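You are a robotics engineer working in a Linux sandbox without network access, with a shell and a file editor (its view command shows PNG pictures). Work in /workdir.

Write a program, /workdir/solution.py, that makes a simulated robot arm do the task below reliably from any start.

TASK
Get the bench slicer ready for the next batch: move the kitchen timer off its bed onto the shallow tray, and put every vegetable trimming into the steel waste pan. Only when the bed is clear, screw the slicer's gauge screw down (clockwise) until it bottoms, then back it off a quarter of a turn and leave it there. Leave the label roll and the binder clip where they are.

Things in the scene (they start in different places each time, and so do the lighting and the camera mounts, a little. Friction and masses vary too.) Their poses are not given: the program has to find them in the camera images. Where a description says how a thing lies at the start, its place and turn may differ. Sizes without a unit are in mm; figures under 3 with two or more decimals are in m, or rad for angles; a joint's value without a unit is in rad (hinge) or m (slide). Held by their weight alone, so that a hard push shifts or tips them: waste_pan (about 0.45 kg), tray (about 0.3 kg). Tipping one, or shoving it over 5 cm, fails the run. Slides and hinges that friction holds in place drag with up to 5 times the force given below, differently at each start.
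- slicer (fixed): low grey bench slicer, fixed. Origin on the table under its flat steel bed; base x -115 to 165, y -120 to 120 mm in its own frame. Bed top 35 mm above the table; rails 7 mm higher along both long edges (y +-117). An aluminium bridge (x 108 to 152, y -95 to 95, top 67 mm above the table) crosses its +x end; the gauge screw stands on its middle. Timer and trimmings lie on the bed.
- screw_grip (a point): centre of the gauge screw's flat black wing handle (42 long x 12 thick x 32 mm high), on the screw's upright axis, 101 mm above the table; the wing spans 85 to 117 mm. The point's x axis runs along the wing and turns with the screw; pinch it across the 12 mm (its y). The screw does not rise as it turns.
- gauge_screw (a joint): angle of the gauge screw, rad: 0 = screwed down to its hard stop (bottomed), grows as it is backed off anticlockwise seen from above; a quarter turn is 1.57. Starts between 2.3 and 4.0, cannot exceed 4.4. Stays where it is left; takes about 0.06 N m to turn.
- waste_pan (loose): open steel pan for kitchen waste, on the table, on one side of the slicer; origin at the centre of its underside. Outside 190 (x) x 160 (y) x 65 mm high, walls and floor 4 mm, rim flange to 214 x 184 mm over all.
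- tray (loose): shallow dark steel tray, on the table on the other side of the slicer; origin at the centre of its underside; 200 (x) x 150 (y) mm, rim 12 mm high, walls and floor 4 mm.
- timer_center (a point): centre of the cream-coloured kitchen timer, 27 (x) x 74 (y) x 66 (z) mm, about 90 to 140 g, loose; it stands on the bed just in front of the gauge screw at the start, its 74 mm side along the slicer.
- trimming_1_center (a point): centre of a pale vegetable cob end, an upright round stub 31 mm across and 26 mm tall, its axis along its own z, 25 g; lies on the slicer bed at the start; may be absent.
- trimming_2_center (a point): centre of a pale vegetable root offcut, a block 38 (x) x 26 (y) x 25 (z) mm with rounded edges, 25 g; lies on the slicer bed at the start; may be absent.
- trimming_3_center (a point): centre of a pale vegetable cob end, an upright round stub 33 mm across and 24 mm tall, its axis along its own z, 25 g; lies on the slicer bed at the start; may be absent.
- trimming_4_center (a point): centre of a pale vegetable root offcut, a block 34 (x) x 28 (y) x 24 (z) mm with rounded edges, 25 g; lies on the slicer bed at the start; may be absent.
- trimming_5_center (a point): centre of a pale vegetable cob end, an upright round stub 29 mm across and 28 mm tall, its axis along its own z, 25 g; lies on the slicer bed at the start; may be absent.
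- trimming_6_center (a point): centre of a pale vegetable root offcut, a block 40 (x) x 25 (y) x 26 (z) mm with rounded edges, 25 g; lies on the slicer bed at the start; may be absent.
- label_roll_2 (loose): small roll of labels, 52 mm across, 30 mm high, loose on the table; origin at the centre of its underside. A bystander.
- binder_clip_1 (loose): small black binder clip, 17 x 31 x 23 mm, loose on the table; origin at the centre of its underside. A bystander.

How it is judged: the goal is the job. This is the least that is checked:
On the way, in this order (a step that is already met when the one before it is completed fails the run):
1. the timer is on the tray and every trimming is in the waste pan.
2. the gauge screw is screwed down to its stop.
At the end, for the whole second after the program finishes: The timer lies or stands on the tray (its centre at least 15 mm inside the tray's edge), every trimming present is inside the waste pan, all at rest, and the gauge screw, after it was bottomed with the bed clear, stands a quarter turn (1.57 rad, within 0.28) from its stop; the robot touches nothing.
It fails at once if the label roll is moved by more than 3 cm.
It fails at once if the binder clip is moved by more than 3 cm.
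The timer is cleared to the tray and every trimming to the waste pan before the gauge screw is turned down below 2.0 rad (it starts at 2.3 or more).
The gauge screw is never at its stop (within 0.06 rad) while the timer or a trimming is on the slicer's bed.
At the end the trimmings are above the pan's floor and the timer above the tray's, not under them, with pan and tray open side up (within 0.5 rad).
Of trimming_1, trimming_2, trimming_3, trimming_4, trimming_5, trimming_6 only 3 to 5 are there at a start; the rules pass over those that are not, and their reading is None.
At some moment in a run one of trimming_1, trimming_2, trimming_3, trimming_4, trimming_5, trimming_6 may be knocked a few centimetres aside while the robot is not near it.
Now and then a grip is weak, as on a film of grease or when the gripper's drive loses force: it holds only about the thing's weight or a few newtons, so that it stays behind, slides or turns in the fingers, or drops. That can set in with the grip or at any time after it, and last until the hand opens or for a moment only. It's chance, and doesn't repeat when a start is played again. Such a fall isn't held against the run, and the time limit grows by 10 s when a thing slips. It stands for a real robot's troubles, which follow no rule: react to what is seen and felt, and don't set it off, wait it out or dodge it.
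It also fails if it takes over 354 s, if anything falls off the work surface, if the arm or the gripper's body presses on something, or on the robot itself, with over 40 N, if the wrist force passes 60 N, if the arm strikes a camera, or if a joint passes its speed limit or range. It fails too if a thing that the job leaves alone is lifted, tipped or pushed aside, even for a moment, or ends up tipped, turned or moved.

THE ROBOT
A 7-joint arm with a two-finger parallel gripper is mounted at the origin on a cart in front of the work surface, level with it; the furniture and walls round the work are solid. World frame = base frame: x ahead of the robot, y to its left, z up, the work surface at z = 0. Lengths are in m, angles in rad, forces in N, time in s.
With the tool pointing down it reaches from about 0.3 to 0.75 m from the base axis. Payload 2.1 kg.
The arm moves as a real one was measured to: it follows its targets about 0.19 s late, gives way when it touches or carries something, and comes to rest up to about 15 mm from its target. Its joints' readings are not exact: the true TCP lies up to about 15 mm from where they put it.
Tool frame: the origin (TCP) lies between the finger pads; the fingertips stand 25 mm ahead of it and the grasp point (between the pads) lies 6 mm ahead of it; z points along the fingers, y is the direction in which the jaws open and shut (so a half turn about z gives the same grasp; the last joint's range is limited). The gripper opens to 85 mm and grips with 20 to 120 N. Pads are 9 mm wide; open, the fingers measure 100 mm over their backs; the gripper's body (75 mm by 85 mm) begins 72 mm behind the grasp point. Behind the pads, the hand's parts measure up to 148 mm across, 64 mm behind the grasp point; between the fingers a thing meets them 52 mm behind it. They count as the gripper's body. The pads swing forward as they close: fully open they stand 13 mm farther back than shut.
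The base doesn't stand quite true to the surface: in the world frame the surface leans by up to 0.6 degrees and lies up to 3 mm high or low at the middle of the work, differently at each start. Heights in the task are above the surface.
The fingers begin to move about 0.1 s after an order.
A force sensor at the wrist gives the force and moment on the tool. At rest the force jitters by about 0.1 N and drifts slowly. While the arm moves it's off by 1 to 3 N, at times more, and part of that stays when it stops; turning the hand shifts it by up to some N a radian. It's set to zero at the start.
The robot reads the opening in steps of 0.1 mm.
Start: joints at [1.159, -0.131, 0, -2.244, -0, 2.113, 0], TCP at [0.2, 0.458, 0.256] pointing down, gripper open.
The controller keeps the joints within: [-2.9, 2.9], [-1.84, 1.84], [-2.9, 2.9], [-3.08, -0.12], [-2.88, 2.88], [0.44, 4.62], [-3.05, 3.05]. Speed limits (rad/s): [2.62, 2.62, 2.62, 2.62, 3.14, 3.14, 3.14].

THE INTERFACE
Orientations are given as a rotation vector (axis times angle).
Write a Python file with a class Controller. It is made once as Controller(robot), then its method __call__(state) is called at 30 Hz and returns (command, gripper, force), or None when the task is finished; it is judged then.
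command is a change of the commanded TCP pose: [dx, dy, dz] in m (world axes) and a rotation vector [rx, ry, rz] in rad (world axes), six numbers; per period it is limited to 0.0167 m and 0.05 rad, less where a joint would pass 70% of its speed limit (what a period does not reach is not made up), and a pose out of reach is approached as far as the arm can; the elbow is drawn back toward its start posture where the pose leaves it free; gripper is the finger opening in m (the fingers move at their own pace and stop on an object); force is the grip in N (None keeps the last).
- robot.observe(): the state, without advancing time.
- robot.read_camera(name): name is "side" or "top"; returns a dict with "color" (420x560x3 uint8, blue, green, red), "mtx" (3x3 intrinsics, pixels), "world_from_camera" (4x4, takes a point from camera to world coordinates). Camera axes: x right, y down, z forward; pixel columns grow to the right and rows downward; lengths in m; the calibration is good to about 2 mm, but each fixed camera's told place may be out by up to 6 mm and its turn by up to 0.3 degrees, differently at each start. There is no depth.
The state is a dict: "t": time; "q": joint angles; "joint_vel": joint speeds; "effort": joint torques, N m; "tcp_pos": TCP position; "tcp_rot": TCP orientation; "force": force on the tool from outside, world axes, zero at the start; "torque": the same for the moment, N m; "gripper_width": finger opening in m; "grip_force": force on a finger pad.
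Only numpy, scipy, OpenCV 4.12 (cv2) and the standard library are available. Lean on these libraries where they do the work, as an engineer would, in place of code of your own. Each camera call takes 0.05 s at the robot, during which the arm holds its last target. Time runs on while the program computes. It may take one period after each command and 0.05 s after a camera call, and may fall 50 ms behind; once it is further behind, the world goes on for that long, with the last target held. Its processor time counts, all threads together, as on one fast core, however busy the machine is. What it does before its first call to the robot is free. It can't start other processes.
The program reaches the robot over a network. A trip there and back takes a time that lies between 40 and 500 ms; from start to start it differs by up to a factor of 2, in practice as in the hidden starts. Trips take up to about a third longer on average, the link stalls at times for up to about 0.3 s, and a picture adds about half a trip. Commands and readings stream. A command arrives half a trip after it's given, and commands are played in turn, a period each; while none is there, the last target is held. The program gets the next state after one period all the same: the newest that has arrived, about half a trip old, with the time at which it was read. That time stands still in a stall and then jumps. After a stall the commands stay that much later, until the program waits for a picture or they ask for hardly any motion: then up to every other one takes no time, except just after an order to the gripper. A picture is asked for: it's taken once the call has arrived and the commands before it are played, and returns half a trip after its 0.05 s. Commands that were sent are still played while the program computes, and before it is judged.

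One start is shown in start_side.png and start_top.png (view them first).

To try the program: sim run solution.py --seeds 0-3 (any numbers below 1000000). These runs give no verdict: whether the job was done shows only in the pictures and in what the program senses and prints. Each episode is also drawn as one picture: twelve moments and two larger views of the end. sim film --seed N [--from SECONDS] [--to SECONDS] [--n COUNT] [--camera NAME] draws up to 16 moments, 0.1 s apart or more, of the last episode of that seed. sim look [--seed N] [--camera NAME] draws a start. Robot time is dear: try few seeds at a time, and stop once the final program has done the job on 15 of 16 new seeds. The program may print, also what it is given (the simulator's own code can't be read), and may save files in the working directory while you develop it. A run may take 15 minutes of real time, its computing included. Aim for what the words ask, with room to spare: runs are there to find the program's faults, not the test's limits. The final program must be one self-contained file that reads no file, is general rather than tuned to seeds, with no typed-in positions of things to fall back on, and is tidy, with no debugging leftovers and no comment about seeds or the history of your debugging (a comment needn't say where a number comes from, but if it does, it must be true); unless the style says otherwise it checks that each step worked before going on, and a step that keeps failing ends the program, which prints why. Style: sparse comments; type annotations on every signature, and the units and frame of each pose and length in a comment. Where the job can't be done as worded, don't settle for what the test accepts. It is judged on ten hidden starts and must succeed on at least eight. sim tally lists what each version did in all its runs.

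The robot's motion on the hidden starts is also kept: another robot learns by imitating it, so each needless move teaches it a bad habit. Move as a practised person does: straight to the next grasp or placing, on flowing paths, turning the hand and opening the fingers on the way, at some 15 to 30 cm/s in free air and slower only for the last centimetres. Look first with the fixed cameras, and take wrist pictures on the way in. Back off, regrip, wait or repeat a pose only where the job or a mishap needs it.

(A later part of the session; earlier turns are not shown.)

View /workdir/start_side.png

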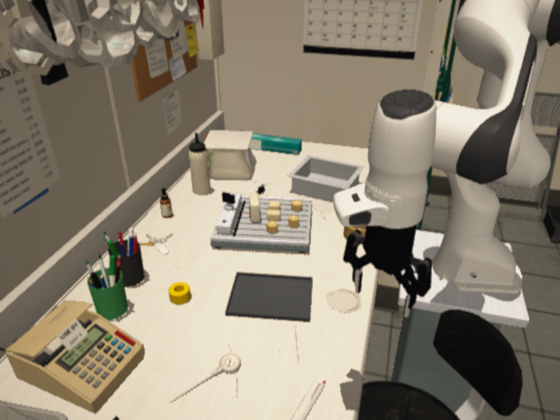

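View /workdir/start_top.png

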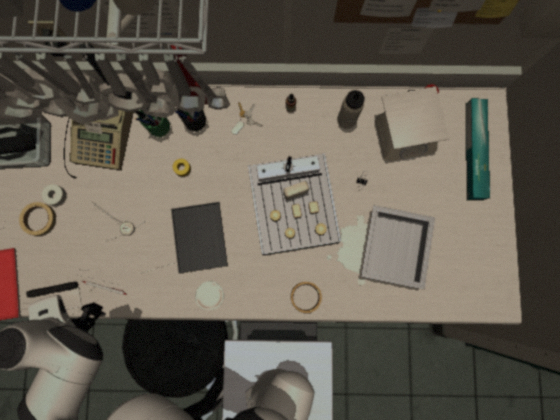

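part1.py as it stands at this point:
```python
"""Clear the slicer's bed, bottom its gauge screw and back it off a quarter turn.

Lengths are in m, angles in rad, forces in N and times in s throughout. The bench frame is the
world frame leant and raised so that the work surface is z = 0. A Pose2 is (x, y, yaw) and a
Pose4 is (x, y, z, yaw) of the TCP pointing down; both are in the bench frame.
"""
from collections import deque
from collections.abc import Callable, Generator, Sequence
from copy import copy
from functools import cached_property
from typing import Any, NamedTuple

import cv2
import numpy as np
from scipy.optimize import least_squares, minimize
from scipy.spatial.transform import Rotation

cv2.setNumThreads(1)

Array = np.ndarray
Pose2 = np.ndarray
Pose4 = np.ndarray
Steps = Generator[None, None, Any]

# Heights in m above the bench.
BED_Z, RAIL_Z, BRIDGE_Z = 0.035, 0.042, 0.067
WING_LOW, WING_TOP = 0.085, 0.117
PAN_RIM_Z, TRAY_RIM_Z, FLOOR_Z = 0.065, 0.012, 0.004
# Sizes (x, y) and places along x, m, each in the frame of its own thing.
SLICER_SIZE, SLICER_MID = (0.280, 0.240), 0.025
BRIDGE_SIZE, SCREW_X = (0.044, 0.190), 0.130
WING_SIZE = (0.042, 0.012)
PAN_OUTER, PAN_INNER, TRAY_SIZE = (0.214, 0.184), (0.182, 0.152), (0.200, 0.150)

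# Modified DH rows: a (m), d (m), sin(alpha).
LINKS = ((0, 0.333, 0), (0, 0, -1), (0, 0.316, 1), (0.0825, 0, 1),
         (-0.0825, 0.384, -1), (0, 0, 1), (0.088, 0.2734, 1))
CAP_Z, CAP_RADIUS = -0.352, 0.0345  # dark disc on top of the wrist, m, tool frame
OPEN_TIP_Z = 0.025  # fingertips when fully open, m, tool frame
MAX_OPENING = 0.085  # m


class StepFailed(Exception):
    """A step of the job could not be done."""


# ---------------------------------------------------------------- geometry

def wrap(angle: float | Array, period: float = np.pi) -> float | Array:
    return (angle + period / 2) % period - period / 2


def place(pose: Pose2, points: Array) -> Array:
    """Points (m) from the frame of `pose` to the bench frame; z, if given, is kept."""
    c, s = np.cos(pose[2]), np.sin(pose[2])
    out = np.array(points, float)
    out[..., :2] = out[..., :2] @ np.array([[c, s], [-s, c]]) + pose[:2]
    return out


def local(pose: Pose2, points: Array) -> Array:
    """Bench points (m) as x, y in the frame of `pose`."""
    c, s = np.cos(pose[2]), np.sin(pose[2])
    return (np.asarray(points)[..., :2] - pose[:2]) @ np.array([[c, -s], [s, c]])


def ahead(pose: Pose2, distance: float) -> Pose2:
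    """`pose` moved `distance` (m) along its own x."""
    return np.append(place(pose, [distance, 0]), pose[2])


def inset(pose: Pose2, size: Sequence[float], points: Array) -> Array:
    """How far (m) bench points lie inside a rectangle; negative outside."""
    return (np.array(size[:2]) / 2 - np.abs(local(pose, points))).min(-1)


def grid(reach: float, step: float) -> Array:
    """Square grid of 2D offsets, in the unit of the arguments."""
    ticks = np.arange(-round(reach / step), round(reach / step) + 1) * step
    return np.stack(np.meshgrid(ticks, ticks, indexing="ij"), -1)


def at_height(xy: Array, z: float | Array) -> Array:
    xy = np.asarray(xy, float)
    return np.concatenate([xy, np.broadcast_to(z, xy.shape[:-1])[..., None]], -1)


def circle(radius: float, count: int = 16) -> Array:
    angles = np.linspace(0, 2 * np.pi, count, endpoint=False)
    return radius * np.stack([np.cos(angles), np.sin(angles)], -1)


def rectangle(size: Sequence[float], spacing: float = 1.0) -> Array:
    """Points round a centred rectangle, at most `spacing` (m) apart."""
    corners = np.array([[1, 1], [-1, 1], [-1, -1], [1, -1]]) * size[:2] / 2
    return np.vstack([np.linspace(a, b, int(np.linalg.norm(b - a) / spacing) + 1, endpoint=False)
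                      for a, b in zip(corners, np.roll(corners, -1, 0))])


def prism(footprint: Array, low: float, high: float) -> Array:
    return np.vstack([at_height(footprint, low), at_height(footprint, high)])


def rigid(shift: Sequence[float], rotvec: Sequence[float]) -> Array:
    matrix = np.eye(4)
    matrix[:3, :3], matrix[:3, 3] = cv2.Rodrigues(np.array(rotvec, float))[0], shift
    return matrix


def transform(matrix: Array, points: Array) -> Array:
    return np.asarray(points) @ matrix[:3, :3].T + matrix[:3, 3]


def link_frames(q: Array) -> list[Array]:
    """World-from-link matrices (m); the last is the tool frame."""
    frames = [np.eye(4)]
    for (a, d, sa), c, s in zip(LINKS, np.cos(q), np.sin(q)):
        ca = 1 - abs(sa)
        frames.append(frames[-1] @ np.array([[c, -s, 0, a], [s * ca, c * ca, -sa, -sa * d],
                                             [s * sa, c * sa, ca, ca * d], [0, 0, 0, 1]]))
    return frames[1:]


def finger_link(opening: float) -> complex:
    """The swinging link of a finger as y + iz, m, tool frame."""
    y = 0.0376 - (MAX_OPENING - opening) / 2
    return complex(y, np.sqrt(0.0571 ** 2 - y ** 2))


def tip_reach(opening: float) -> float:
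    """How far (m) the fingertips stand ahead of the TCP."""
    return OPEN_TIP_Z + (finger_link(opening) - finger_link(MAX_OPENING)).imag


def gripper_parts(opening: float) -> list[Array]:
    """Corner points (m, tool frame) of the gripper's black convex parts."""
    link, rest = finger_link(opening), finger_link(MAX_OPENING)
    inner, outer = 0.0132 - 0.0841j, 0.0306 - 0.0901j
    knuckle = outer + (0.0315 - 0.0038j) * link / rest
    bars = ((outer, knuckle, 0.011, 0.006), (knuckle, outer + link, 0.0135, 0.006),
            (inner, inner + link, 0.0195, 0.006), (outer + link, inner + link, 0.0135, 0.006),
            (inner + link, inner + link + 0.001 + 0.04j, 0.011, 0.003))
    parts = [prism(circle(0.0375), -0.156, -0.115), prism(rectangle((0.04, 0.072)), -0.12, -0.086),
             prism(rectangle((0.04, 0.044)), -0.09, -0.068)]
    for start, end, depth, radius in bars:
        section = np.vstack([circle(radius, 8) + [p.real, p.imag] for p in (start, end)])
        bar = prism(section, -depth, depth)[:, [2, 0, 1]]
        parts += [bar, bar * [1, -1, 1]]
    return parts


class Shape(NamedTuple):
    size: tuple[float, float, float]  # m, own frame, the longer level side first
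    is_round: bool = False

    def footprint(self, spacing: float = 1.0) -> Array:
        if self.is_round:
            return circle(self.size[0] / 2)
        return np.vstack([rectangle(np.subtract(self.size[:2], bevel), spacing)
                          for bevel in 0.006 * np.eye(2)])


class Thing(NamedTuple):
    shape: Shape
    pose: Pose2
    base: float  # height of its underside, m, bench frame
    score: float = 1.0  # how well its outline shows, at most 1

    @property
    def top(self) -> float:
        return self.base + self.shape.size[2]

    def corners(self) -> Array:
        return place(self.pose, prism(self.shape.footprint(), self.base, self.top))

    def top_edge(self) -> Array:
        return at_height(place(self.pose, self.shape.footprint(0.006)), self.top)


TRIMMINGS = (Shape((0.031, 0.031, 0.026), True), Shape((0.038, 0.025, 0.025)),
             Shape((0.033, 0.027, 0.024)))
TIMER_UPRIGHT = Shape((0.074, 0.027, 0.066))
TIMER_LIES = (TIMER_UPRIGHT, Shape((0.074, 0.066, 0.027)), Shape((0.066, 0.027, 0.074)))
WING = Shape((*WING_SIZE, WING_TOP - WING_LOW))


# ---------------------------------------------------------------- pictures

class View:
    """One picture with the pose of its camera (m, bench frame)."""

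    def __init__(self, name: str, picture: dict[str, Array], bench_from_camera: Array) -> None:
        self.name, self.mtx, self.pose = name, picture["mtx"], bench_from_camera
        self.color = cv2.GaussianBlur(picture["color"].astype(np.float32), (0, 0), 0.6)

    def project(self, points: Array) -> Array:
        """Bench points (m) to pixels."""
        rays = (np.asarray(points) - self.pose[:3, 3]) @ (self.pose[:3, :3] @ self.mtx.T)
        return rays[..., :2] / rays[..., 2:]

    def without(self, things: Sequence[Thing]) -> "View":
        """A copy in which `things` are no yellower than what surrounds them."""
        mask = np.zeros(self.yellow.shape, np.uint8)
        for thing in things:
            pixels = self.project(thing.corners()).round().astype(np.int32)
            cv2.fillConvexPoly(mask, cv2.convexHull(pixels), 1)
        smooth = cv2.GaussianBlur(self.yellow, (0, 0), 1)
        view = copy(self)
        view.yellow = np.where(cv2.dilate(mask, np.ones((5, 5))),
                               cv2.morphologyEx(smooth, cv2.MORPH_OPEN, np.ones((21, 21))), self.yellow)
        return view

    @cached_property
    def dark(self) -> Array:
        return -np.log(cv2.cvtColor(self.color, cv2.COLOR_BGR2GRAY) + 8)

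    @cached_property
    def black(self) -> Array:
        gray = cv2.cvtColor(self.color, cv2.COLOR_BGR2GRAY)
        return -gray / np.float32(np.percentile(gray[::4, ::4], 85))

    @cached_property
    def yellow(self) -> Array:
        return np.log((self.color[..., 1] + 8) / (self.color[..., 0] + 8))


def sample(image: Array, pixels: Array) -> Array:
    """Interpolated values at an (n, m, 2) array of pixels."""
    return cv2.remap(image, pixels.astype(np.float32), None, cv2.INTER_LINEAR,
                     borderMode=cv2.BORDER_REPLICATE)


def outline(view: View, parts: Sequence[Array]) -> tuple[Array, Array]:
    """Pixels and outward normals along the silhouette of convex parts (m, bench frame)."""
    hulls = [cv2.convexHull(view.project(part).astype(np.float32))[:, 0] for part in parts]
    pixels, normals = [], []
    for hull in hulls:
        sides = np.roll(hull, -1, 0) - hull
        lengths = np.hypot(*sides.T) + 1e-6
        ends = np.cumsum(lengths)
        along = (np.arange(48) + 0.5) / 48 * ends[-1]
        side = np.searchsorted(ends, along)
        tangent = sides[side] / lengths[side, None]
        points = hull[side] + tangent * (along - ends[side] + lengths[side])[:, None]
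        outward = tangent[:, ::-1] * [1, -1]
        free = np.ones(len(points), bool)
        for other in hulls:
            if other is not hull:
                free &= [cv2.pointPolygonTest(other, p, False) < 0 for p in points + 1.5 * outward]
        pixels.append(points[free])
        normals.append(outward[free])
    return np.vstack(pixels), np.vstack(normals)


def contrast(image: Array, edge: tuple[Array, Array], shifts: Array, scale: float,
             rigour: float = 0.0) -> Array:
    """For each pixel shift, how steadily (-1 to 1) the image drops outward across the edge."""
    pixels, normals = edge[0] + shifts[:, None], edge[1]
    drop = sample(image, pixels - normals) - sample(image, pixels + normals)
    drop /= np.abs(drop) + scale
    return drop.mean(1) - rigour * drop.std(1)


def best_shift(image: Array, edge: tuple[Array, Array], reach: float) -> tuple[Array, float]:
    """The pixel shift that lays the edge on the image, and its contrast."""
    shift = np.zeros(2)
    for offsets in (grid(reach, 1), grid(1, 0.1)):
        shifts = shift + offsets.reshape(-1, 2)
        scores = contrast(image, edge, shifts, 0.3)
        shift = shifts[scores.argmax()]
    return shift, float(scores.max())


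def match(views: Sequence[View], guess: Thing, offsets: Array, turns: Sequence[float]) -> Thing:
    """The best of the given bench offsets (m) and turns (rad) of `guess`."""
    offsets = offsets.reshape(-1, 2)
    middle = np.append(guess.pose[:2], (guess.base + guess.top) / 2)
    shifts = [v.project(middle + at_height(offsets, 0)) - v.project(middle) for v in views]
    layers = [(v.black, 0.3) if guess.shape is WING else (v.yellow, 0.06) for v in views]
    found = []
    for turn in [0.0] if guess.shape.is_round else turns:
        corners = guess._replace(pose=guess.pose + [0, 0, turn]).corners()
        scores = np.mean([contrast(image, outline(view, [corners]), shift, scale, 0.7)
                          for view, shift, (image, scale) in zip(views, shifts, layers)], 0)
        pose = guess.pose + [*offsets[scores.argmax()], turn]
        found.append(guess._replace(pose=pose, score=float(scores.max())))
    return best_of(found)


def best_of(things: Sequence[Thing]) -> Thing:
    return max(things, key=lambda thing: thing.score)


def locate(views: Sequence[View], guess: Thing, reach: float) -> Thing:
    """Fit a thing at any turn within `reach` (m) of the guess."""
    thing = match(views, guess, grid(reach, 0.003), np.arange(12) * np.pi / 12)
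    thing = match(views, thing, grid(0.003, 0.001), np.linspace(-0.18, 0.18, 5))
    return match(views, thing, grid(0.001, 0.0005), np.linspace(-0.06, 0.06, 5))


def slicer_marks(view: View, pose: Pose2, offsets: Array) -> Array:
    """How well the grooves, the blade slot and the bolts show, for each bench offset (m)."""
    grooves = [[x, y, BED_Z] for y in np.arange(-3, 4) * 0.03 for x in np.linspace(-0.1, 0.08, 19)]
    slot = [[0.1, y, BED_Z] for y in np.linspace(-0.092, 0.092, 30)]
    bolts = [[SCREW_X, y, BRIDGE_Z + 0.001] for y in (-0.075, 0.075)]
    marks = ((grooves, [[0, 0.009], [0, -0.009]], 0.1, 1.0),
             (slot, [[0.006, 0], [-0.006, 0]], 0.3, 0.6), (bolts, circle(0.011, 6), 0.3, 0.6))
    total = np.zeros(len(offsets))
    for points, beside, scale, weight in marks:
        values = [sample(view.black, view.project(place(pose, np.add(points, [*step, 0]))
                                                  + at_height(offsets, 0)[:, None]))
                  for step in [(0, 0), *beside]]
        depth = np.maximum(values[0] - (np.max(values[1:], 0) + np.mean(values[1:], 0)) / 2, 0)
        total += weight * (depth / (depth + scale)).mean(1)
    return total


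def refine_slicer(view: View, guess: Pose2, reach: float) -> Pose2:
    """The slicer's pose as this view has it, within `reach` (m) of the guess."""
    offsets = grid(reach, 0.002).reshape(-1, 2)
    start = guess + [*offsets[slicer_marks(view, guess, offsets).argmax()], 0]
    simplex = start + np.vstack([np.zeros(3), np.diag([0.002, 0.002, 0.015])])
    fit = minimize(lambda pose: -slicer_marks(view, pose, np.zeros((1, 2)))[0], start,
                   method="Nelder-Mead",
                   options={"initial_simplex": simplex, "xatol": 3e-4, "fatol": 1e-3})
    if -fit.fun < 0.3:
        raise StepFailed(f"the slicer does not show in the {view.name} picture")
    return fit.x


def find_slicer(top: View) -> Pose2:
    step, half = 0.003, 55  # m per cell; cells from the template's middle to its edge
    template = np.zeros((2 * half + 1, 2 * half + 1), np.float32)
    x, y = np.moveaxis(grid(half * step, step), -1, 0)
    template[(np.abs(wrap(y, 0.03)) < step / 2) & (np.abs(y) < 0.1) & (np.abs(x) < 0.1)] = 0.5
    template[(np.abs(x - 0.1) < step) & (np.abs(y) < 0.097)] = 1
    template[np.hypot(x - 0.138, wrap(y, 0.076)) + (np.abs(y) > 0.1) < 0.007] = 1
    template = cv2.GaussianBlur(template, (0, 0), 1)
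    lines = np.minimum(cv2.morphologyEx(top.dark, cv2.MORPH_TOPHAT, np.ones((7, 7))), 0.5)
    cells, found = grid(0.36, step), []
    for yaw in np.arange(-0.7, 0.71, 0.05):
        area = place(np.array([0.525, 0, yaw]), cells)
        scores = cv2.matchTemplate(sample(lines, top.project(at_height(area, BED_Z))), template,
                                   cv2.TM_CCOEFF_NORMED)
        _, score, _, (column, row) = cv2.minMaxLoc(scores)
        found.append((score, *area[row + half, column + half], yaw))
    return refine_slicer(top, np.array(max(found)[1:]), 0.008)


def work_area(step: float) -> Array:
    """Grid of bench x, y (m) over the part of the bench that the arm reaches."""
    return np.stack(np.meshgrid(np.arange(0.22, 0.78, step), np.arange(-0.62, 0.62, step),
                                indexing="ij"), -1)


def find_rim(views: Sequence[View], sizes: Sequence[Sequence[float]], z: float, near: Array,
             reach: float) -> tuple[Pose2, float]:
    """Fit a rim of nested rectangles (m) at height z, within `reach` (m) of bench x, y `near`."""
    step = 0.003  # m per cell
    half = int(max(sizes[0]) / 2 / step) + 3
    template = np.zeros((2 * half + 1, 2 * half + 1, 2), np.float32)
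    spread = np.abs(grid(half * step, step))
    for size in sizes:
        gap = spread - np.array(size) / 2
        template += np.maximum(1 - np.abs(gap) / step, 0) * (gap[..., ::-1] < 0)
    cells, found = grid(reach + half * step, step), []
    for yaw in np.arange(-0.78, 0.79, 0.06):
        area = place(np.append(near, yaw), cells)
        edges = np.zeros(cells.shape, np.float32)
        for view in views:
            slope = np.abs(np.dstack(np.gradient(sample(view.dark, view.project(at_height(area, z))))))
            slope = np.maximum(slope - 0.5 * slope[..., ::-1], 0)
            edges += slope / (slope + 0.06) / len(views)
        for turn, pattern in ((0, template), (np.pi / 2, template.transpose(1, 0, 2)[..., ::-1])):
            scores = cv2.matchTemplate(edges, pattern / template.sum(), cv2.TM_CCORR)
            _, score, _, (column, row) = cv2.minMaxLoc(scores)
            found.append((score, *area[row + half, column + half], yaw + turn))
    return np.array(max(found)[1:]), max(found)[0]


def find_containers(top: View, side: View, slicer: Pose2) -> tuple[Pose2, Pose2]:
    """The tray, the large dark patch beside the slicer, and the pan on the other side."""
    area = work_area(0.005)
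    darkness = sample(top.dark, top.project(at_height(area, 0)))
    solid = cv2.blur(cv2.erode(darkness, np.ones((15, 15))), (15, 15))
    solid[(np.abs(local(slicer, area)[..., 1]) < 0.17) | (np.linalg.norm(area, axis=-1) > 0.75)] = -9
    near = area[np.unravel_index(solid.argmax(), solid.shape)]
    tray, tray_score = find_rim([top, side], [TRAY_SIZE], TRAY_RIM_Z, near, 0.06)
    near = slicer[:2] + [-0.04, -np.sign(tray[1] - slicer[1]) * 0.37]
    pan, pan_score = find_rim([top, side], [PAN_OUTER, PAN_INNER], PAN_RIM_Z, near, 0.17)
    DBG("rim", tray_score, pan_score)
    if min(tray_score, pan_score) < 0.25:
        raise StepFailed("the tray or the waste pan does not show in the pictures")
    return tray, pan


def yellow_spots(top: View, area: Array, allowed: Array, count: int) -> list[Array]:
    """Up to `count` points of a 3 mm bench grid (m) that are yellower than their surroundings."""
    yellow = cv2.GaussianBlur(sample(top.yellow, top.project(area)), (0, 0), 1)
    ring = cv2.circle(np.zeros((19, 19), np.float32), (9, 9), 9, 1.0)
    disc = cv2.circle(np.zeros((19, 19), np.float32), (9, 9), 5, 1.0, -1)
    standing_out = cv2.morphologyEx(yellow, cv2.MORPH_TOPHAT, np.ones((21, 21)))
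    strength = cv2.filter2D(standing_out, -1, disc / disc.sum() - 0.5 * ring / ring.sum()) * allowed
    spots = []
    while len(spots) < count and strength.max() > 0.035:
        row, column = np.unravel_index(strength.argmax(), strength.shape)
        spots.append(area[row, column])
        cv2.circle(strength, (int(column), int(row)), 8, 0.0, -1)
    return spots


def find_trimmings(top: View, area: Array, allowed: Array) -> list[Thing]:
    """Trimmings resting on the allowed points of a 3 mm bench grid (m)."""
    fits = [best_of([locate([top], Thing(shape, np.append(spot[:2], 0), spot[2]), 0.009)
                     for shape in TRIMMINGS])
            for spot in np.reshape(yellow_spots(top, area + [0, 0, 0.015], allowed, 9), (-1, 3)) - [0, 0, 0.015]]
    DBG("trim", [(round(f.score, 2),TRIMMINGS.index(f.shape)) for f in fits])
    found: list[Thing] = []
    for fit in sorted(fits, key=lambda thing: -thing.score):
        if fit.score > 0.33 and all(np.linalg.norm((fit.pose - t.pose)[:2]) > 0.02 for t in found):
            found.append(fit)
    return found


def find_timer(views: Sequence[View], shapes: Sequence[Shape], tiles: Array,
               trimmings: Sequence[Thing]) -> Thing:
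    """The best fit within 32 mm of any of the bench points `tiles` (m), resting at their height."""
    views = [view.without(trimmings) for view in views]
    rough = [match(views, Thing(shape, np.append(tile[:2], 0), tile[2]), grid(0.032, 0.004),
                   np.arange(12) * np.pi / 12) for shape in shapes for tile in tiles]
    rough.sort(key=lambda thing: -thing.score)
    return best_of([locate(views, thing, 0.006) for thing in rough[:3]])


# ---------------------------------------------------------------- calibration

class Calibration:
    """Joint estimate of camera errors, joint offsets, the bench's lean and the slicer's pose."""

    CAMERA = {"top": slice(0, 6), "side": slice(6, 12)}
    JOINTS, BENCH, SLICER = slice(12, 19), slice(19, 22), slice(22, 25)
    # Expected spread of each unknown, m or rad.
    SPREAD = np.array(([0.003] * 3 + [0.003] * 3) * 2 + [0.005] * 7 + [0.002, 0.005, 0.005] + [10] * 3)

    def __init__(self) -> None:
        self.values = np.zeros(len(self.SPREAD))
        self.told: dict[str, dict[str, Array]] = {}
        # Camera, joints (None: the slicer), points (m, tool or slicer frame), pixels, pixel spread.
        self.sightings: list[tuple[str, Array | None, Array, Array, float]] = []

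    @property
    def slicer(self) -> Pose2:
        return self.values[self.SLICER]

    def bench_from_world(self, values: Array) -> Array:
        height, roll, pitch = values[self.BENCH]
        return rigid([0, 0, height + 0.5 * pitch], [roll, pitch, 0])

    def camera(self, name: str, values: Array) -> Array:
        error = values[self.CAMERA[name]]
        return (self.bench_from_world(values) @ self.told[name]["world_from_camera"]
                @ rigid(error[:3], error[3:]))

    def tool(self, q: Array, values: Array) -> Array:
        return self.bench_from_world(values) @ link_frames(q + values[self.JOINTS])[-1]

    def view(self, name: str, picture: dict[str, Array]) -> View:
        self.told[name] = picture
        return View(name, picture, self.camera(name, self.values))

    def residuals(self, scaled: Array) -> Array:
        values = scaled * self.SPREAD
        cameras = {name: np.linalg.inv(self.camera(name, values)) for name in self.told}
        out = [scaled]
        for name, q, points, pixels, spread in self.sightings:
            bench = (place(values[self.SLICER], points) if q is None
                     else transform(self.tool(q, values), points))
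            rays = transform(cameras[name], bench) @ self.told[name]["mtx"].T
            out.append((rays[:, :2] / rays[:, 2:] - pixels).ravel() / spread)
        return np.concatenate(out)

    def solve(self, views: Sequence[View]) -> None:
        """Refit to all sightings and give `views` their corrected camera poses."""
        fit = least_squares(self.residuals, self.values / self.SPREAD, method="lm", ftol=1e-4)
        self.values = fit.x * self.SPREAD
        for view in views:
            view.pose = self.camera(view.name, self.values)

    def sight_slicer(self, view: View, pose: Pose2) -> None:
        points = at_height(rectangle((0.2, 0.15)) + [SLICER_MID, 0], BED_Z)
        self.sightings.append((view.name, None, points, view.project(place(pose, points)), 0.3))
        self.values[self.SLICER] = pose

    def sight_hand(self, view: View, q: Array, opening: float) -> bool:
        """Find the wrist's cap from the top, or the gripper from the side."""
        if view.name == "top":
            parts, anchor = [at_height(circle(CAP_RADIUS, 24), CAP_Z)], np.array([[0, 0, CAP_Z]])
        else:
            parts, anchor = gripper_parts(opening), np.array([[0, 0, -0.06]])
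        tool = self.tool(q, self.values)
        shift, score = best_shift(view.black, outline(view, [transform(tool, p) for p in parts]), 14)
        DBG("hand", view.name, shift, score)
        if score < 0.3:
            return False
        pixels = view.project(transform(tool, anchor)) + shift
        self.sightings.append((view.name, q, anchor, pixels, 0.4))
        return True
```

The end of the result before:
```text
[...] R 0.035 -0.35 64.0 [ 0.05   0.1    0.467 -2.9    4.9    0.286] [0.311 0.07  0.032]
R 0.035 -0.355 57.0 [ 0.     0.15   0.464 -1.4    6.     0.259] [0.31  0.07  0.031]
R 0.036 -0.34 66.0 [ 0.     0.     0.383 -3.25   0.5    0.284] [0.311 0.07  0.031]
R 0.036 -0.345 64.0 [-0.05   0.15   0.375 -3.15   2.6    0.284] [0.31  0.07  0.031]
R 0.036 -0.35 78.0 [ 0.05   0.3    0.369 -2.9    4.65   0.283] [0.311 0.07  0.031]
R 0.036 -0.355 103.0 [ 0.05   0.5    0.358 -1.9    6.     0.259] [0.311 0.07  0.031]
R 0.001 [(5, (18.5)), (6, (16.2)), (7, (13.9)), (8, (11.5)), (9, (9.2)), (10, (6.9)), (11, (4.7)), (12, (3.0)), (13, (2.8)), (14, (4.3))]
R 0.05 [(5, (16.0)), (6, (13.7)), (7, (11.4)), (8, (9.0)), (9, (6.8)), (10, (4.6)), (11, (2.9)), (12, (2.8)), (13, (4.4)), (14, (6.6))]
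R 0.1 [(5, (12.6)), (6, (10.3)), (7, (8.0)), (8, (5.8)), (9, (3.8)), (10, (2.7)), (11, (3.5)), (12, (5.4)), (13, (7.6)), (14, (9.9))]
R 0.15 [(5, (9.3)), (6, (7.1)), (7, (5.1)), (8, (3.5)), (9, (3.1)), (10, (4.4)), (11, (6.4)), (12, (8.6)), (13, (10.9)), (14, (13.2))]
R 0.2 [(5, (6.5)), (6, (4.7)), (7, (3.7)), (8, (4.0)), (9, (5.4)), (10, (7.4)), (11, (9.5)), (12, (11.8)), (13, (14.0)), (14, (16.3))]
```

```bash
cd /workdir; sed -i 's/CAP_Z, CAP_RADIUS = -0.352, 0.0345/CAP_Z, CAP_RADIUS = -0.339, 0.033/; s/fit.score > 0.33/fit.score > 0.42/; s/^from scipy.spatial.transform/from scipy.spatial import ConvexHull\n&/; s/if score < 0.3:/if score < 0.32:/' part1.py
cat > part2.py <<'E'


# ---------------------------------------------------------------- planning

class Grasp(NamedTuple):
    thing: Thing
    pose: Pose4
    width: float  # of the thing between the pads, m
    opening: float  # of the fingers on the way in, m
    merit: float


def yaw_range(point: Array) -> tuple[float, float]:
    """Hand yaws (rad) that the last joint allows over a bench point (m)."""
    bearing = float(np.arctan2(point[1], point[0]))
    return bearing - 2.9, bearing + 2.9


def hand_boxes(opening: float) -> Array:
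    """Rows of half x, least |y|, greatest |y| and underside height, m, about the TCP."""
    half, tip = opening / 2, tip_reach(opening)
    return np.array([[0.005, half, half + 0.008, -tip], [0.011, half, half + 0.014, 0.02 - tip],
                     [0.02, half, half + 0.034, 0.058 - tip], [0.04, 0, 0.074, 0.06]])


def laden_boxes(grasp: Grasp, opening: float) -> Array:
    """The hand's boxes and one round the thing it holds."""
    half_x, half_y = np.abs(local(grasp.pose[[0, 1, 3]], grasp.thing.corners())).max(0)
    return np.vstack([hand_boxes(opening), [half_x, 0, half_y, grasp.thing.base - grasp.pose[2]]])


def gaps(pose: Pose4, boxes: Array, obstacles: Array) -> tuple[Array, Array]:
    """Level and upright gaps (m) from each box to each obstacle top point (m, bench frame)."""
    x, y = np.abs(local(pose[[0, 1, 3]], obstacles)).T
    half_x, near, far, underside = boxes.T[..., None]
    level = np.hypot(np.maximum(x - half_x, 0), np.maximum(np.maximum(near - y, y - far), 0))
    return level, pose[2] + underside - obstacles[:, 2]


def clearance(pose: Pose4, boxes: Array, obstacles: Array) -> float:
    """Level room (m) round the hand, counting what it does not pass well above."""
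    level, upright = gaps(pose, boxes, obstacles)
    return float(np.where(level > 0, np.maximum(level, 2 * upright), 2 * upright).min(initial=1))


def nearby(obstacles: Array, point: Array, reach: float) -> Array:
    return obstacles[np.linalg.norm(obstacles[:, :2] - point[:2], axis=1) < reach]


def plan_grasp(thing: Thing, obstacles: Array, hand: Pose4) -> Grasp:
    """The grasp with room round both fingers that turns the hand least."""
    length, breadth, height = thing.shape.size
    low, high = yaw_range(thing.pose)
    obstacles = nearby(obstacles, thing.pose, 0.1)
    if thing.shape.is_round:
        ways = [(hand[3] + k * np.pi / 12, breadth) for k in range(-12, 13)]
    else:
        ways = [(thing.pose[2] + k * np.pi / 2, length if k % 2 else breadth) for k in range(-5, 4)]
    grasps = []
    for yaw, width in ways:
        if not low + 0.2 < yaw < high - 0.2:
            continue
        tips = thing.base + max(0.007, height - 0.032)
        pose = np.array([*thing.pose[:2], tips + tip_reach(width), yaw])
        for opening in np.minimum(width + np.array([0.03, 0.022, 0.014]), MAX_OPENING):
            room = min(clearance(pose, hand_boxes(opening), obstacles), (opening - width) / 2)
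            merit = min(room, 0.01) + 0.3 * room - 0.002 * abs(yaw - hand[3]) - 0.15 * (width - breadth)
            grasps.append(Grasp(thing, pose, width, float(opening), merit))
    return max(grasps, key=lambda grasp: grasp.merit)


def plan_release(grasp: Grasp, spots: Array, underside: float, obstacles: Array) -> Pose4:
    """The roomiest of the bench spots (x, y in m) to let go, the thing's underside at that height."""
    boxes = laden_boxes(grasp, grasp.width + 0.014)
    middle = spots.mean(0)
    obstacles = nearby(obstacles, middle, 0.15)
    options = []
    for spot in spots:
        low, high = yaw_range(spot)
        for turn in (0, -0.5, 0.5):
            yaw = np.clip(grasp.pose[3] + turn, low + 0.2, high - 0.2)
            pose = np.array([*spot, underside + grasp.pose[2] - grasp.thing.base, yaw])
            room = min(clearance(pose, boxes, obstacles), 0.022)
            options.append((room - 0.008 * abs(turn) + 0.01 * np.linalg.norm(spot - middle), *pose))
    return np.array(max(options)[1:])


def plan_arc(start: Pose4, end: Pose4, boxes: Array, obstacles: Array) -> Array:
    """Pose4 waypoints of the lowest arch from `start` to `end` that clears the obstacles."""
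    path = np.linspace(start, end, 21)
    for pose in path:
        level, upright = gaps(pose, boxes, nearby(obstacles, pose, 0.12))
        pose[2] += np.max(0.025 - upright[level < 0.02], initial=0)
    index = np.arange(len(path))
    profile = np.vstack([np.column_stack([index, path[:, 2]]), [[0, -1], [index[-1], -1]]])
    return path[np.intersect1d(ConvexHull(profile).vertices, index)]


# ---------------------------------------------------------------- motion

PERIOD = 1 / 30  # s
TRAVEL, CLIMB, APPROACH = 0.27, 0.18, 0.07  # m/s
TURN = 1.3  # rad/s


class Mishap(Exception):
    """Something felt on the way that calls for another try."""


class Contact(Mishap):
    """The hand, or what it holds, has met something."""


Check = Callable[[], None]


def unchecked() -> None:
    return None


class Arm:
    """Smooths waypoints into commands and makes up for the arm's friction and joint errors."""

    BLEND = np.hanning(15)[1:-1] / np.hanning(15).sum()

    def __init__(self, state: dict[str, Any], calibration: Calibration) -> None:
        self.state, self.calibration = state, calibration
        self.sent_position = np.array(state["tcp_pos"])  # m, world frame
        self.sent_rotation = Rotation.from_rotvec(state["tcp_rot"])
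        self.goal: Pose4 = np.zeros(4)
        self.goal = self.pose()
        self.aims = deque([self.goal] * len(self.BLEND), len(self.BLEND))
        self.bias = np.zeros(3)  # m, added to the goal against friction
        self.trail = deque([np.append(self.goal[:3], self.bias)] * 60, 60)
        self.lag = 14  # periods from a command until its effect is read
        self.correcting = True
        self.opening, self.grip = MAX_OPENING, 40.0
        self.wrenches = deque([np.zeros(6)], 4)

    def pose(self) -> Pose4:
        tool = self.calibration.tool(self.state["q"], self.calibration.values)
        yaw = np.arctan2(tool[1, 0], tool[0, 0])
        return np.append(tool[:3, 3], self.goal[3] + wrap(yaw - self.goal[3], 2 * np.pi))

    @property
    def aim(self) -> Pose4:
        return self.aims[-1]

    @property
    def width(self) -> float:
        return self.state["gripper_width"]

    @property
    def wrench(self) -> Array:
        """Smoothed force (N) and moment (N m) on the tool, world axes."""
        return np.mean(self.wrenches, 0)

    def read(self, state: dict[str, Any]) -> None:
        fresh = state["t"] > self.state["t"]
        self.state = state
        self.wrenches.append(np.append(state["force"], state["torque"]))
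        if fresh and self.correcting:
            # The delay varies, so the reading is compared with the nearest goal of about that age.
            past = np.array(self.trail)[-self.lag - 6:-self.lag + 3]
            errors = past[:, :3] - self.pose()[:3]
            nearest = np.linalg.norm(errors, axis=1).argmin()
            speed = np.abs(past[-1, :3] - past[0, :3]) / (len(past) * PERIOD)
            if np.hypot(*speed[:2]) < 0.06:
                change = 0.2 * (past[nearest, 3:] + errors[nearest] - self.bias)
                self.bias = np.clip(self.bias + change * [1, 1, speed[2] < 0.01], -0.015, 0.015)

    def command(self) -> tuple[Array, float, float]:
        self.goal = self.BLEND @ np.array(self.aims)
        self.trail.append(np.append(self.goal[:3], self.bias))
        position = self.goal[:3] + self.bias + self.state["tcp_pos"] - self.pose()[:3]
        rotation = Rotation.from_euler("xz", [np.pi, self.goal[3]])
        move, turn = position - self.sent_position, (rotation * self.sent_rotation.inv()).as_rotvec()
        move /= max(1, np.linalg.norm(move) / 0.012)
        turn /= max(1, np.linalg.norm(turn) / 0.049)
        self.sent_position = self.sent_position + move
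        self.sent_rotation = Rotation.from_rotvec(turn) * self.sent_rotation
        return np.append(move, turn), self.opening, self.grip

    def restart_at(self, goal: Pose4) -> None:
        """Drop what is left of the current move and hold `goal`."""
        self.goal = goal
        self.aims.extend([goal] * len(self.aims))
        self.trail.extend([np.append(goal[:3], self.bias)] * len(self.trail))

    def glide(self, target: Pose4, speed: float, check: Check = unchecked, turn: float = TURN) -> Steps:
        """Head for `target` at `speed` (m/s) and `turn` (rad/s); the next move blends in."""
        start, way = self.aim, target - self.aim
        periods = round(max(np.linalg.norm(way[:3]) / speed, abs(way[3]) / turn) / PERIOD)
        self.aims[-1] = start if periods else target
        for step in range(periods):
            self.aims.append(start + way * (step + 1) / periods)
            yield
            check()

    def hold(self, seconds: float, check: Check = unchecked) -> Steps:
        for _ in range(round(seconds / PERIOD)):
            self.aims.append(self.aim)
            yield
            check()

    def finish(self, check: Check = unchecked) -> Steps:
        """Play out the end of the current move."""
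        yield from self.hold(len(self.BLEND) * PERIOD, check)

    def settle(self, tolerance: Sequence[float], check: Check = unchecked) -> Steps:
        """Wait until the TCP is within `tolerance` (m; along the pads, across them, up) of the aim."""
        yield from self.finish(check)
        for _ in range(self.lag + 45):
            pose = self.pose()
            error = np.append(local(self.aim[[0, 1, 3]], pose), pose[2:] - self.aim[2:])
            if np.all(np.abs(error) < [*tolerance, 0.06]):
                break
            yield from self.hold(PERIOD, check)
        DBG("settle", _, self.lag, error * 1000, self.bias * 1000)

    def touch_check(self, limit: float, also: Check = unchecked) -> Check:
        """A check for an upward force of `limit` (N) over what is felt now."""
        rest = self.wrench[2]

        def check() -> None:
            also()
            if self.wrench[2] - rest > limit:
                raise Contact("the hand met something on the way down")
        return check

    def grip_check(self, width: float) -> Check:
        """A check that the fingers have not closed past a thing of about `width` (m)."""
        def check() -> None:
            if self.width < min(0.6 * width, 0.018):
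                raise Mishap("the fingers are empty")
        return check


def raised(pose: Pose4, rise: float) -> Pose4:
    return pose + [0, 0, rise, 0]


def turned(pose: Pose4, angle: float) -> Pose4:
    return pose + [0, 0, 0, angle]


# ---------------------------------------------------------------- the job

class Controller:
    def __init__(self, robot: Any) -> None:
        self.robot = robot
        self.calibration = Calibration()
        self.arm = Arm(robot.observe(), self.calibration)
        self.steps = self.job()
        self.trimmings: list[Thing] = []  # seen outside the pan
        self.binned: list[Thing] = []

    def __call__(self, state: dict[str, Any]) -> tuple[Array, float, float] | None:
        self.arm.read(state)
        try:
            next(self.steps)
        except StopIteration:
            return None
        except StepFailed as failure:
            print(f"Stopped: {failure}")
            return None
        return self.arm.command()

    def job(self) -> Steps:
        self.survey()
        yield from self.clear_timer()
        yield from self.clear_trimmings()
        yield from self.set_gauge()

    # ------------------------------------------------------------ looking

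    @property
    def slicer(self) -> Pose2:
        return self.calibration.slicer

    def look(self, name: str) -> View:
        view = self.calibration.view(name, self.robot.read_camera(name))
        self.arm.state = self.robot.observe()
        self.arm.restart_at(self.arm.goal)
        return view

    def calibrate(self, views: Sequence[View]) -> bool:
        """Add the hand as `views` show it, and carry what is known over to the refined frame."""
        arm, calibration = self.arm, self.calibration
        seen = [calibration.sight_hand(view, arm.state["q"], arm.width) for view in views]
        hand, slicer = arm.pose(), self.slicer.copy()
        calibration.solve([*views, self.first_top])
        arm.restart_at(arm.goal + (arm.pose() - hand) * [1, 1, 1, 0])

        def carried(pose: Pose2) -> Pose2:
            return np.append(place(self.slicer, local(slicer, pose)), pose[2])
        self.tray, self.pan = carried(self.tray), carried(self.pan)
        self.timer, *self.trimmings = [thing._replace(pose=carried(thing.pose))
                                       for thing in (self.timer, *self.trimmings)]
        DBG("calib", (arm.pose()[:3] - arm.state["tcp_pos"]) * 1000, (self.slicer - slicer) * 1000)
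        return all(seen)

    def survey(self) -> None:
        began = self.arm.state["t"]
        top, side = views = [self.look("top"), self.look("side")]
        trip = ((self.arm.state["t"] - began) / 2 - 0.03) / 1.5
        self.arm.lag = round((np.clip(trip, 0.04, 0.7) + 0.24) / PERIOD)
        self.first_top = top
        slicer = find_slicer(top)
        self.calibration.sight_slicer(side, refine_slicer(side, slicer, 0.028))
        self.calibration.sight_slicer(top, slicer)
        for view in views:
            self.calibration.sight_hand(view, self.arm.state["q"], self.arm.width)
        self.calibration.solve(views)
        self.arm.restart_at(self.arm.pose())
        self.tray, self.pan = find_containers(top, side, self.slicer)
        self.trimmings = self.trimmings_on_bed(top)
        self.count = len(self.trimmings)
        tiles = place(self.slicer, [[x, y, BED_Z] for x in (0, 0.06) for y in (-0.06, 0, 0.06)])
        self.timer = find_timer(views, [TIMER_UPRIGHT], tiles, self.trimmings)
        if self.timer.score < 0.15:
            raise StepFailed("the timer does not show on the slicer's bed")
        self.gauge = self.read_gauge(views, np.pi)
        DBG("survey", self.count, self.timer.score, self.gauge, self.arm.lag)

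    def read_gauge(self, views: Sequence[View], expected: float) -> float:
        """The wing's angle (rad) from the slicer's x axis, in the half turn round `expected`."""
        wing = locate(views, Thing(WING, ahead(self.slicer, SCREW_X), WING_LOW), 0.0)
        DBG("wing", wing.score, wing.pose[2] - self.slicer[2])
        return expected + wrap(wing.pose[2] - self.slicer[2] - expected)

    def trimmings_on_bed(self, top: View) -> list[Thing]:
        area = at_height(place(self.slicer, grid(0.15, 0.003)), BED_Z)
        return find_trimmings(top, area, inset(ahead(self.slicer, -0.006), (0.22, 0.22), area) > 0)

    def obstacles(self, but: Thing | None = None) -> Array:
        """Points (m, bench frame) along the top edges of what the hand must keep clear of."""
        screw = ahead(self.slicer, SCREW_X)
        rails = [[x, y] for x in np.arange(-0.115, 0.165, 0.008) for y in (-0.115, 0.115)]
        edges = [(self.slicer, rails, RAIL_Z), (screw, rectangle(BRIDGE_SIZE, 0.008), BRIDGE_Z),
                 (ahead(self.slicer, SLICER_MID), rectangle(SLICER_SIZE, 0.008), BED_Z),
                 (screw + [0, 0, self.gauge], rectangle(WING_SIZE, 0.006), WING_TOP),
                 (self.pan, rectangle(PAN_INNER, 0.008), PAN_RIM_Z),
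                 (self.pan, rectangle(PAN_OUTER, 0.008), PAN_RIM_Z),
                 (self.tray, rectangle(TRAY_SIZE, 0.008), TRAY_RIM_Z)]
        things = [t for t in (self.timer, *self.trimmings, *self.binned) if t is not but]
        return np.vstack([at_height(place(pose, points), z) for pose, points, z in edges]
                         + [thing.top_edge() for thing in things])

    # ------------------------------------------------------------ handling

    def travel(self, end: Pose4, opening: float) -> Steps:
        """Rise clear and arch over to `end` empty-handed, setting the fingers on the way."""
        arm = self.arm
        boxes = hand_boxes(max(opening, arm.opening))
        first, *rest = plan_arc(arm.aim, end, boxes, self.obstacles())
        yield from arm.glide(first, CLIMB)
        arm.opening, arm.correcting = opening, True
        for waypoint in rest:
            yield from arm.glide(waypoint, TRAVEL)

    def reach_over(self, grasp: Grasp) -> Steps:
        rise = grasp.thing.top + 0.03 + tip_reach(grasp.opening) - grasp.pose[2]
        yield from self.travel(raised(grasp.pose, rise), grasp.opening)

    def take(self, grasp: Grasp, force: float) -> Steps:
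        """Lower the open fingers round the thing and close them with `force` (N)."""
        arm = self.arm
        check = arm.touch_check(7.0)
        yield from arm.glide(raised(grasp.pose, 0.025), 0.13, check)
        yield from arm.glide(grasp.pose, APPROACH, check)
        yield from arm.settle((0.0035, 0.005, 0.004), check)
        arm.opening, arm.grip, arm.correcting = 0.0, force, False
        yield from arm.hold(0.45)

    def carry(self, grasp: Grasp, release: Pose4) -> Steps:
        """Lift the thing, arch over and lower it to `release`, or until it rests on something."""
        arm = self.arm
        held = arm.grip_check(grasp.width)
        first, *rest = plan_arc(raised(arm.aim, 0.03), raised(release, 0.04),
                                laden_boxes(grasp, grasp.width), self.obstacles(grasp.thing))
        yield from arm.glide(first, CLIMB, held)
        for waypoint in rest:
            yield from arm.glide(waypoint, TRAVEL, held)
        arm.correcting = True
        check = arm.touch_check(4.0, held)
        try:
            yield from arm.glide(raised(release, 0.02), CLIMB, check)
            yield from arm.glide(release, APPROACH, check)
            yield from arm.settle((0.012, 0.012, 0.006), check)
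        except Contact:
            DBG("contact", arm.pose() - release)
            arm.restart_at(raised(arm.goal, max(arm.pose()[2] - arm.goal[2], 0)))
        DBG("release", arm.width, grasp.width, arm.state["grip_force"], arm.wrench)
        arm.correcting = False
        arm.opening = min(arm.width + 0.016, MAX_OPENING)
        yield from arm.hold(0.15)

    def clear_timer(self) -> Steps:
        arm = self.arm
        grasp = plan_grasp(self.timer, self.obstacles(self.timer), arm.aim)
        yield from self.reach_over(grasp)
        yield from arm.finish()
        yield from arm.hold(0.25)
        self.calibrate([self.look("side"), self.look("top")])
        grasp = plan_grasp(self.timer, self.obstacles(self.timer), arm.aim)
        yield from arm.glide(raised(grasp.pose, arm.aim[2] - grasp.pose[2] - 0.01), CLIMB)
        release = plan_release(grasp, self.tray[None, :2], FLOOR_Z - 0.002, self.obstacles(self.timer))
        yield from self.take(grasp, 50.0)
        yield from self.carry(grasp, release)
        self.timer = self.timer._replace(pose=release[[0, 1, 3]], base=FLOOR_Z)

    def clear_trimmings(self) -> Steps:
        arm = self.arm
        for _ in range(8):
            self.trimmings = self.trimmings_on_bed(self.look("top"))
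            if not self.trimmings:
                return
            grasp = max((plan_grasp(t, self.obstacles(t), arm.aim) for t in self.trimmings),
                        key=lambda g: g.merit)
            DBG("grasp", grasp.pose, grasp.width, grasp.opening, grasp.merit)
            spots = place(self.pan, grid(1, 1 / 3).reshape(-1, 2) * [0.048, 0.036])
            release = plan_release(grasp, spots, FLOOR_Z + 0.005, self.obstacles(grasp.thing))
            yield from self.reach_over(grasp)
            yield from self.take(grasp, 40.0)
            yield from self.carry(grasp, release)
            self.binned.append(grasp.thing._replace(pose=release[[0, 1, 3]], base=FLOOR_Z))

    def set_gauge(self) -> Steps:
        arm = self.arm
        screw = ahead(self.slicer, SCREW_X)
        low, high = yaw_range(screw)
        yaw = screw[2] + self.gauge
        two = yaw > high
        pose = np.array([*screw[:2], WING_LOW + 0.006 + tip_reach(0.012), yaw - np.pi * two])
        grasp = Grasp(Thing(WING, screw, WING_LOW), pose, 0.012, 0.04, 0)
        yield from self.reach_over(grasp)
        yield from self.take(grasp, 80.0)
        DBG("SCREW")
        if two:
            yield from arm.glide(turned(arm.aim, 2.0 - self.gauge), 1)
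            self.gauge = 2.0
            yield from arm.finish()
            yield from arm.hold(0.3)
            arm.opening = 0.065
            yield from arm.hold(0.4)
            yield from arm.glide(turned(arm.aim, np.pi), 1)
            yield from arm.finish()
            arm.opening = 0
            yield from arm.hold(0.7)
        yield from arm.glide(turned(arm.aim, 0.15 - self.gauge), 1)
        def check():
            if arm.wrench[5] > 0.8: raise Contact()
        try:
            yield from arm.glide(turned(arm.aim, -0.5), 1, check, 0.15)
        except Contact:
            DBG("stop", arm.pose()[3] - screw[2])
        yield from arm.hold(0.5)
        yield from arm.glide(np.append(arm.aim[:3], screw[2] + np.pi / 2), 1)
        yield from arm.hold(1)
        arm.opening = 0.04
        yield from arm.hold(0.3)
        yield from self.travel(np.array([0.42, 0, 0.2, arm.aim[3]]), 0.04)
        yield from arm.hold(0.7)
        self.read_gauge([self.look("top"), self.look("side")], 1.57)
E
cat > devtail.py <<'E'

import pickle as _pk, time as _tm
np.set_printoptions(precision=3,suppress=True,linewidth=200)
_S={}
def DBG(*a):
    c=_S.get('c'); t=c.arm.state['t'] if c else 0
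    _S.setdefault('msg',[]).append('%.2f [%d] '%(t,len(c._log) if c else 0)+' '.join(('%.3f'%x if isinstance(x,float) else str(x)) for x in a))
def print(*a): DBG('PRINT',*a)
class _Rob:
    def __init__(s,r): s.r=r; s.pics=[]
    def observe(s): return s.r.observe()
    def read_camera(s,n):
        p=s.r.read_camera(n); s.pics.append((n,p,s.r.observe())); return p
_Base=Controller
class Controller(_Base):
    def __init__(s,r):
        s._log=[]; super().__init__(_Rob(r)); _S['c']=s
    def _dump(s):
        _pk.dump(dict(log=s._log,pics=s.robot.pics,msg=_S.get('msg',[]),cal=s.calibration.values),open(s._f,'wb'))
    def __call__(s,st):
        import builtins,traceback
        if not s._log: s._f='data/r_%d.pkl'%_tm.time_ns(); builtins.print(s._f)
        n=len(_S.get('msg',[]))
        try: out=super().__call__(st)
        except Exception: DBG('EXC',traceback.format_exc()); out=None
        if out is not None and 'INJECT' in globals(): out=INJECT(s,st,out)
        with open(s._f+'.txt','a') as f:
            for m in _S.get('msg',[])[n:]: f.write(m+'\n')
        s._log.append((st,s.arm.goal.copy(),s.arm.pose(),s.arm.bias.copy(),s.arm.opening))
        if out is None: s._dump()
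        return out
E
cat > run.sh <<'E'
cat part1.py part2.py devtail.py $2 > dev.py
sim run dev.py --seeds $1 > run.log
python3 - <<'P'
import re,os
for b in re.split(r'(?m)^(?=seed \d+:)',open('run.log').read()):
    m=re.match(r'seed (\d+):',b)
    f=re.search(r'data/r_\d+.pkl',b)
    print('\n'.join(l for l in b.splitlines() if 'data/r_' not in l and 'printed' not in l))
    if m and f:
        if os.path.exists(f[0]): os.rename(f[0],f'data/run{m[1]}.pkl')
        os.rename(f[0]+'.txt',f'data/run{m[1]}.txt'); print(open(f'data/run{m[1]}.txt').read())
P
E
cat > tr.py <<'E'
import pickle,sys,numpy as np
np.set_printoptions(precision=1,suppress=True,linewidth=200,floatmode='fixed')
L=pickle.load(open(f'data/run{sys.argv[1]}.pkl','rb'))['log']
for i in range(int(sys.argv[2]),min(len(L),int(sys.argv[3])),int(sys.argv[4])):
    st,g,p,b,o=L[i];print(i,'%.2f'%st['t'],g[:3]*1e3,(p-g)[:3]*1e3,'%.2f %.3f'%(g[3],p[3]),'b',b*1e3,'F',st['force'],'Mz %.2f w %.1f/%.0f g %.0f'%(st['torque'][2],st['gripper_width']*1e3,o*1e3,st['grip_force']))
E
time bash run.sh 0
```

```text

seed 0: ran (60.86 s, 1.21 s of it while the program computed)
  peaks (forces smoothed over 0.04 s; joint_speed as a share of its limit): {'wrist_N': 11.39, 'joint_speed': 0.42}
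seed 0 drawn, picture: /workdir/pics/film_18_0.png
1 run
0.56 [0] hand top [-3.4 -3.4] 0.301
0.56 [0] hand side [4.  0.4] 0.326
0.56 [0] rim 0.706 0.461
0.56 [0] trim [(0.75, 0), (0.77, 0), (0.75, 0), (0.66, 1), (0.66, 1), (0.25, 0), (0.22, 1), (0.28, 0), (0.29, 0)]
0.56 [0] wing 0.543 0.815
0.56 [0] survey 5 0.455 3.957 12
4.84 [90] hand side [1.1 2. ] 0.443
4.84 [90] hand top [-2.7 -1.2] 0.561
4.84 [90] calib [-4.207  2.989 -0.256] [-1.419 -2.615 -0.706]
6.04 [126] settle 5 12 [-0.042  4.058  3.72  -2.574] [ 6.673 -0.644  3.669]
8.94 [213] settle 3 12 [3.16  3.471 4.314 5.304] [10.353 -1.583  3.669]
8.94 [213] release 0.025 0.027 51.370 [-0.423 -0.167 -1.731 -0.069 -0.049  0.005]
9.38 [217] trim [(0.75, 0), (0.77, 0), (0.75, 0), (0.65, 1), (0.65, 1), (0.25, 0), (0.24, 0), (0.27, 0), (0.1, 1)]
9.38 [217] grasp [ 0.531 -0.081  0.08   1.481] 0.031 0.061 0.014
12.00 [291] settle 6 12 [ 2.218  4.034  3.205 14.349] [ 2.561 -5.234  1.645]
15.06 [383] settle 2 12 [-7.427  6.464  5.352 12.558] [ 8.622 -1.054  1.645]
15.06 [383] release 0.028 0.031 39.443 [-0.581  0.221 -0.836 -0.024 -0.041  0.003]
15.51 [387] trim [(0.75, 0), (0.75, 0), (0.65, 1), (0.66, 1), (0.22, 0), (0.18, 2), (0.29, 0)]
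15.51 [387] grasp [0.54  0.039 0.08  1.481] 0.031 0.061 0.014
18.02 [459] settle 7 12 [-2.573  2.137  2.734  3.548] [2.644 4.341 0.43 ]
20.49 [533] settle 3 12 [ 2.111  7.455  3.394 13.704] [9.566 1.262 0.43 ]
20.49 [533] release 0.030 0.031 39.899 [-0.308  0.176 -1.027 -0.058 -0.039 -0.003]
20.99 [537] trim [(0.75, 0), (0.66, 1), (0.65, 1), (0.25, 0), (0.25, 0), (0.26, 0)]
20.99 [537] grasp [0.461 0.042 0.081 1.421] 0.025 0.055 0.014
23.56 [611] settle 13 12 [-3.468  3.892  0.891  5.119] [ 2.63   3.504 -0.498]
26.22 [691] settle 7 12 [-0.364  6.592  5.335 14.297] [ 9.267  3.096 -0.498]
26.22 [691] release 0.024 0.025 40.604 [-0.075 -0.011 -1.15  -0.035 -0.041 -0.001]
26.89 [695] trim [(0.75, 0), (0.66, 1), (0.24, 0), (0.24, 0)]
26.89 [695] grasp [ 0.453 -0.039  0.08   1.421] 0.031 0.061 0.014
29.68 [777] settle 11 12 [-0.629  2.176  3.61   5.172] [ 3.168  1.375 -1.367]
32.83 [871] settle 7 12 [-2.347  5.461  3.524 10.471] [ 9.585  2.026 -1.367]
32.83 [871] release 0.026 0.031 39.527 [-0.071 -0.156 -0.226 -0.064 -0.036 -0.003]
33.50 [875] trim [(0.66, 1), (0.26, 0), (0.24, 0)]
33.50 [875] grasp [ 0.53  -0.022  0.079  1.601] 0.038 0.068 0.012
36.10 [952] settle 4 12 [-2.07   4.531  3.83   3.622] [ 2.941  3.246 -1.203]
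39.17 [1044] settle 1 12 [0.086 4.176 5.631 7.947] [ 7.721  3.96  -1.203]
39.17 [1044] release 0.038 0.038 41.290 [-0.599  0.183 -0.848 -0.083 -0.073 -0.008]
39.64 [1048] trim []
42.98 [1148] settle 11 12 [ 0.552  4.588 -1.905 21.017] [ 9.559  1.006 -0.371]
43.44 [1162] SCREW
53.58 [1466] stop -0.085
59.40 [1619] wing 0.533 1.631


real	1m3.156s
user	0m0.043s
sys	0m0.013s
```

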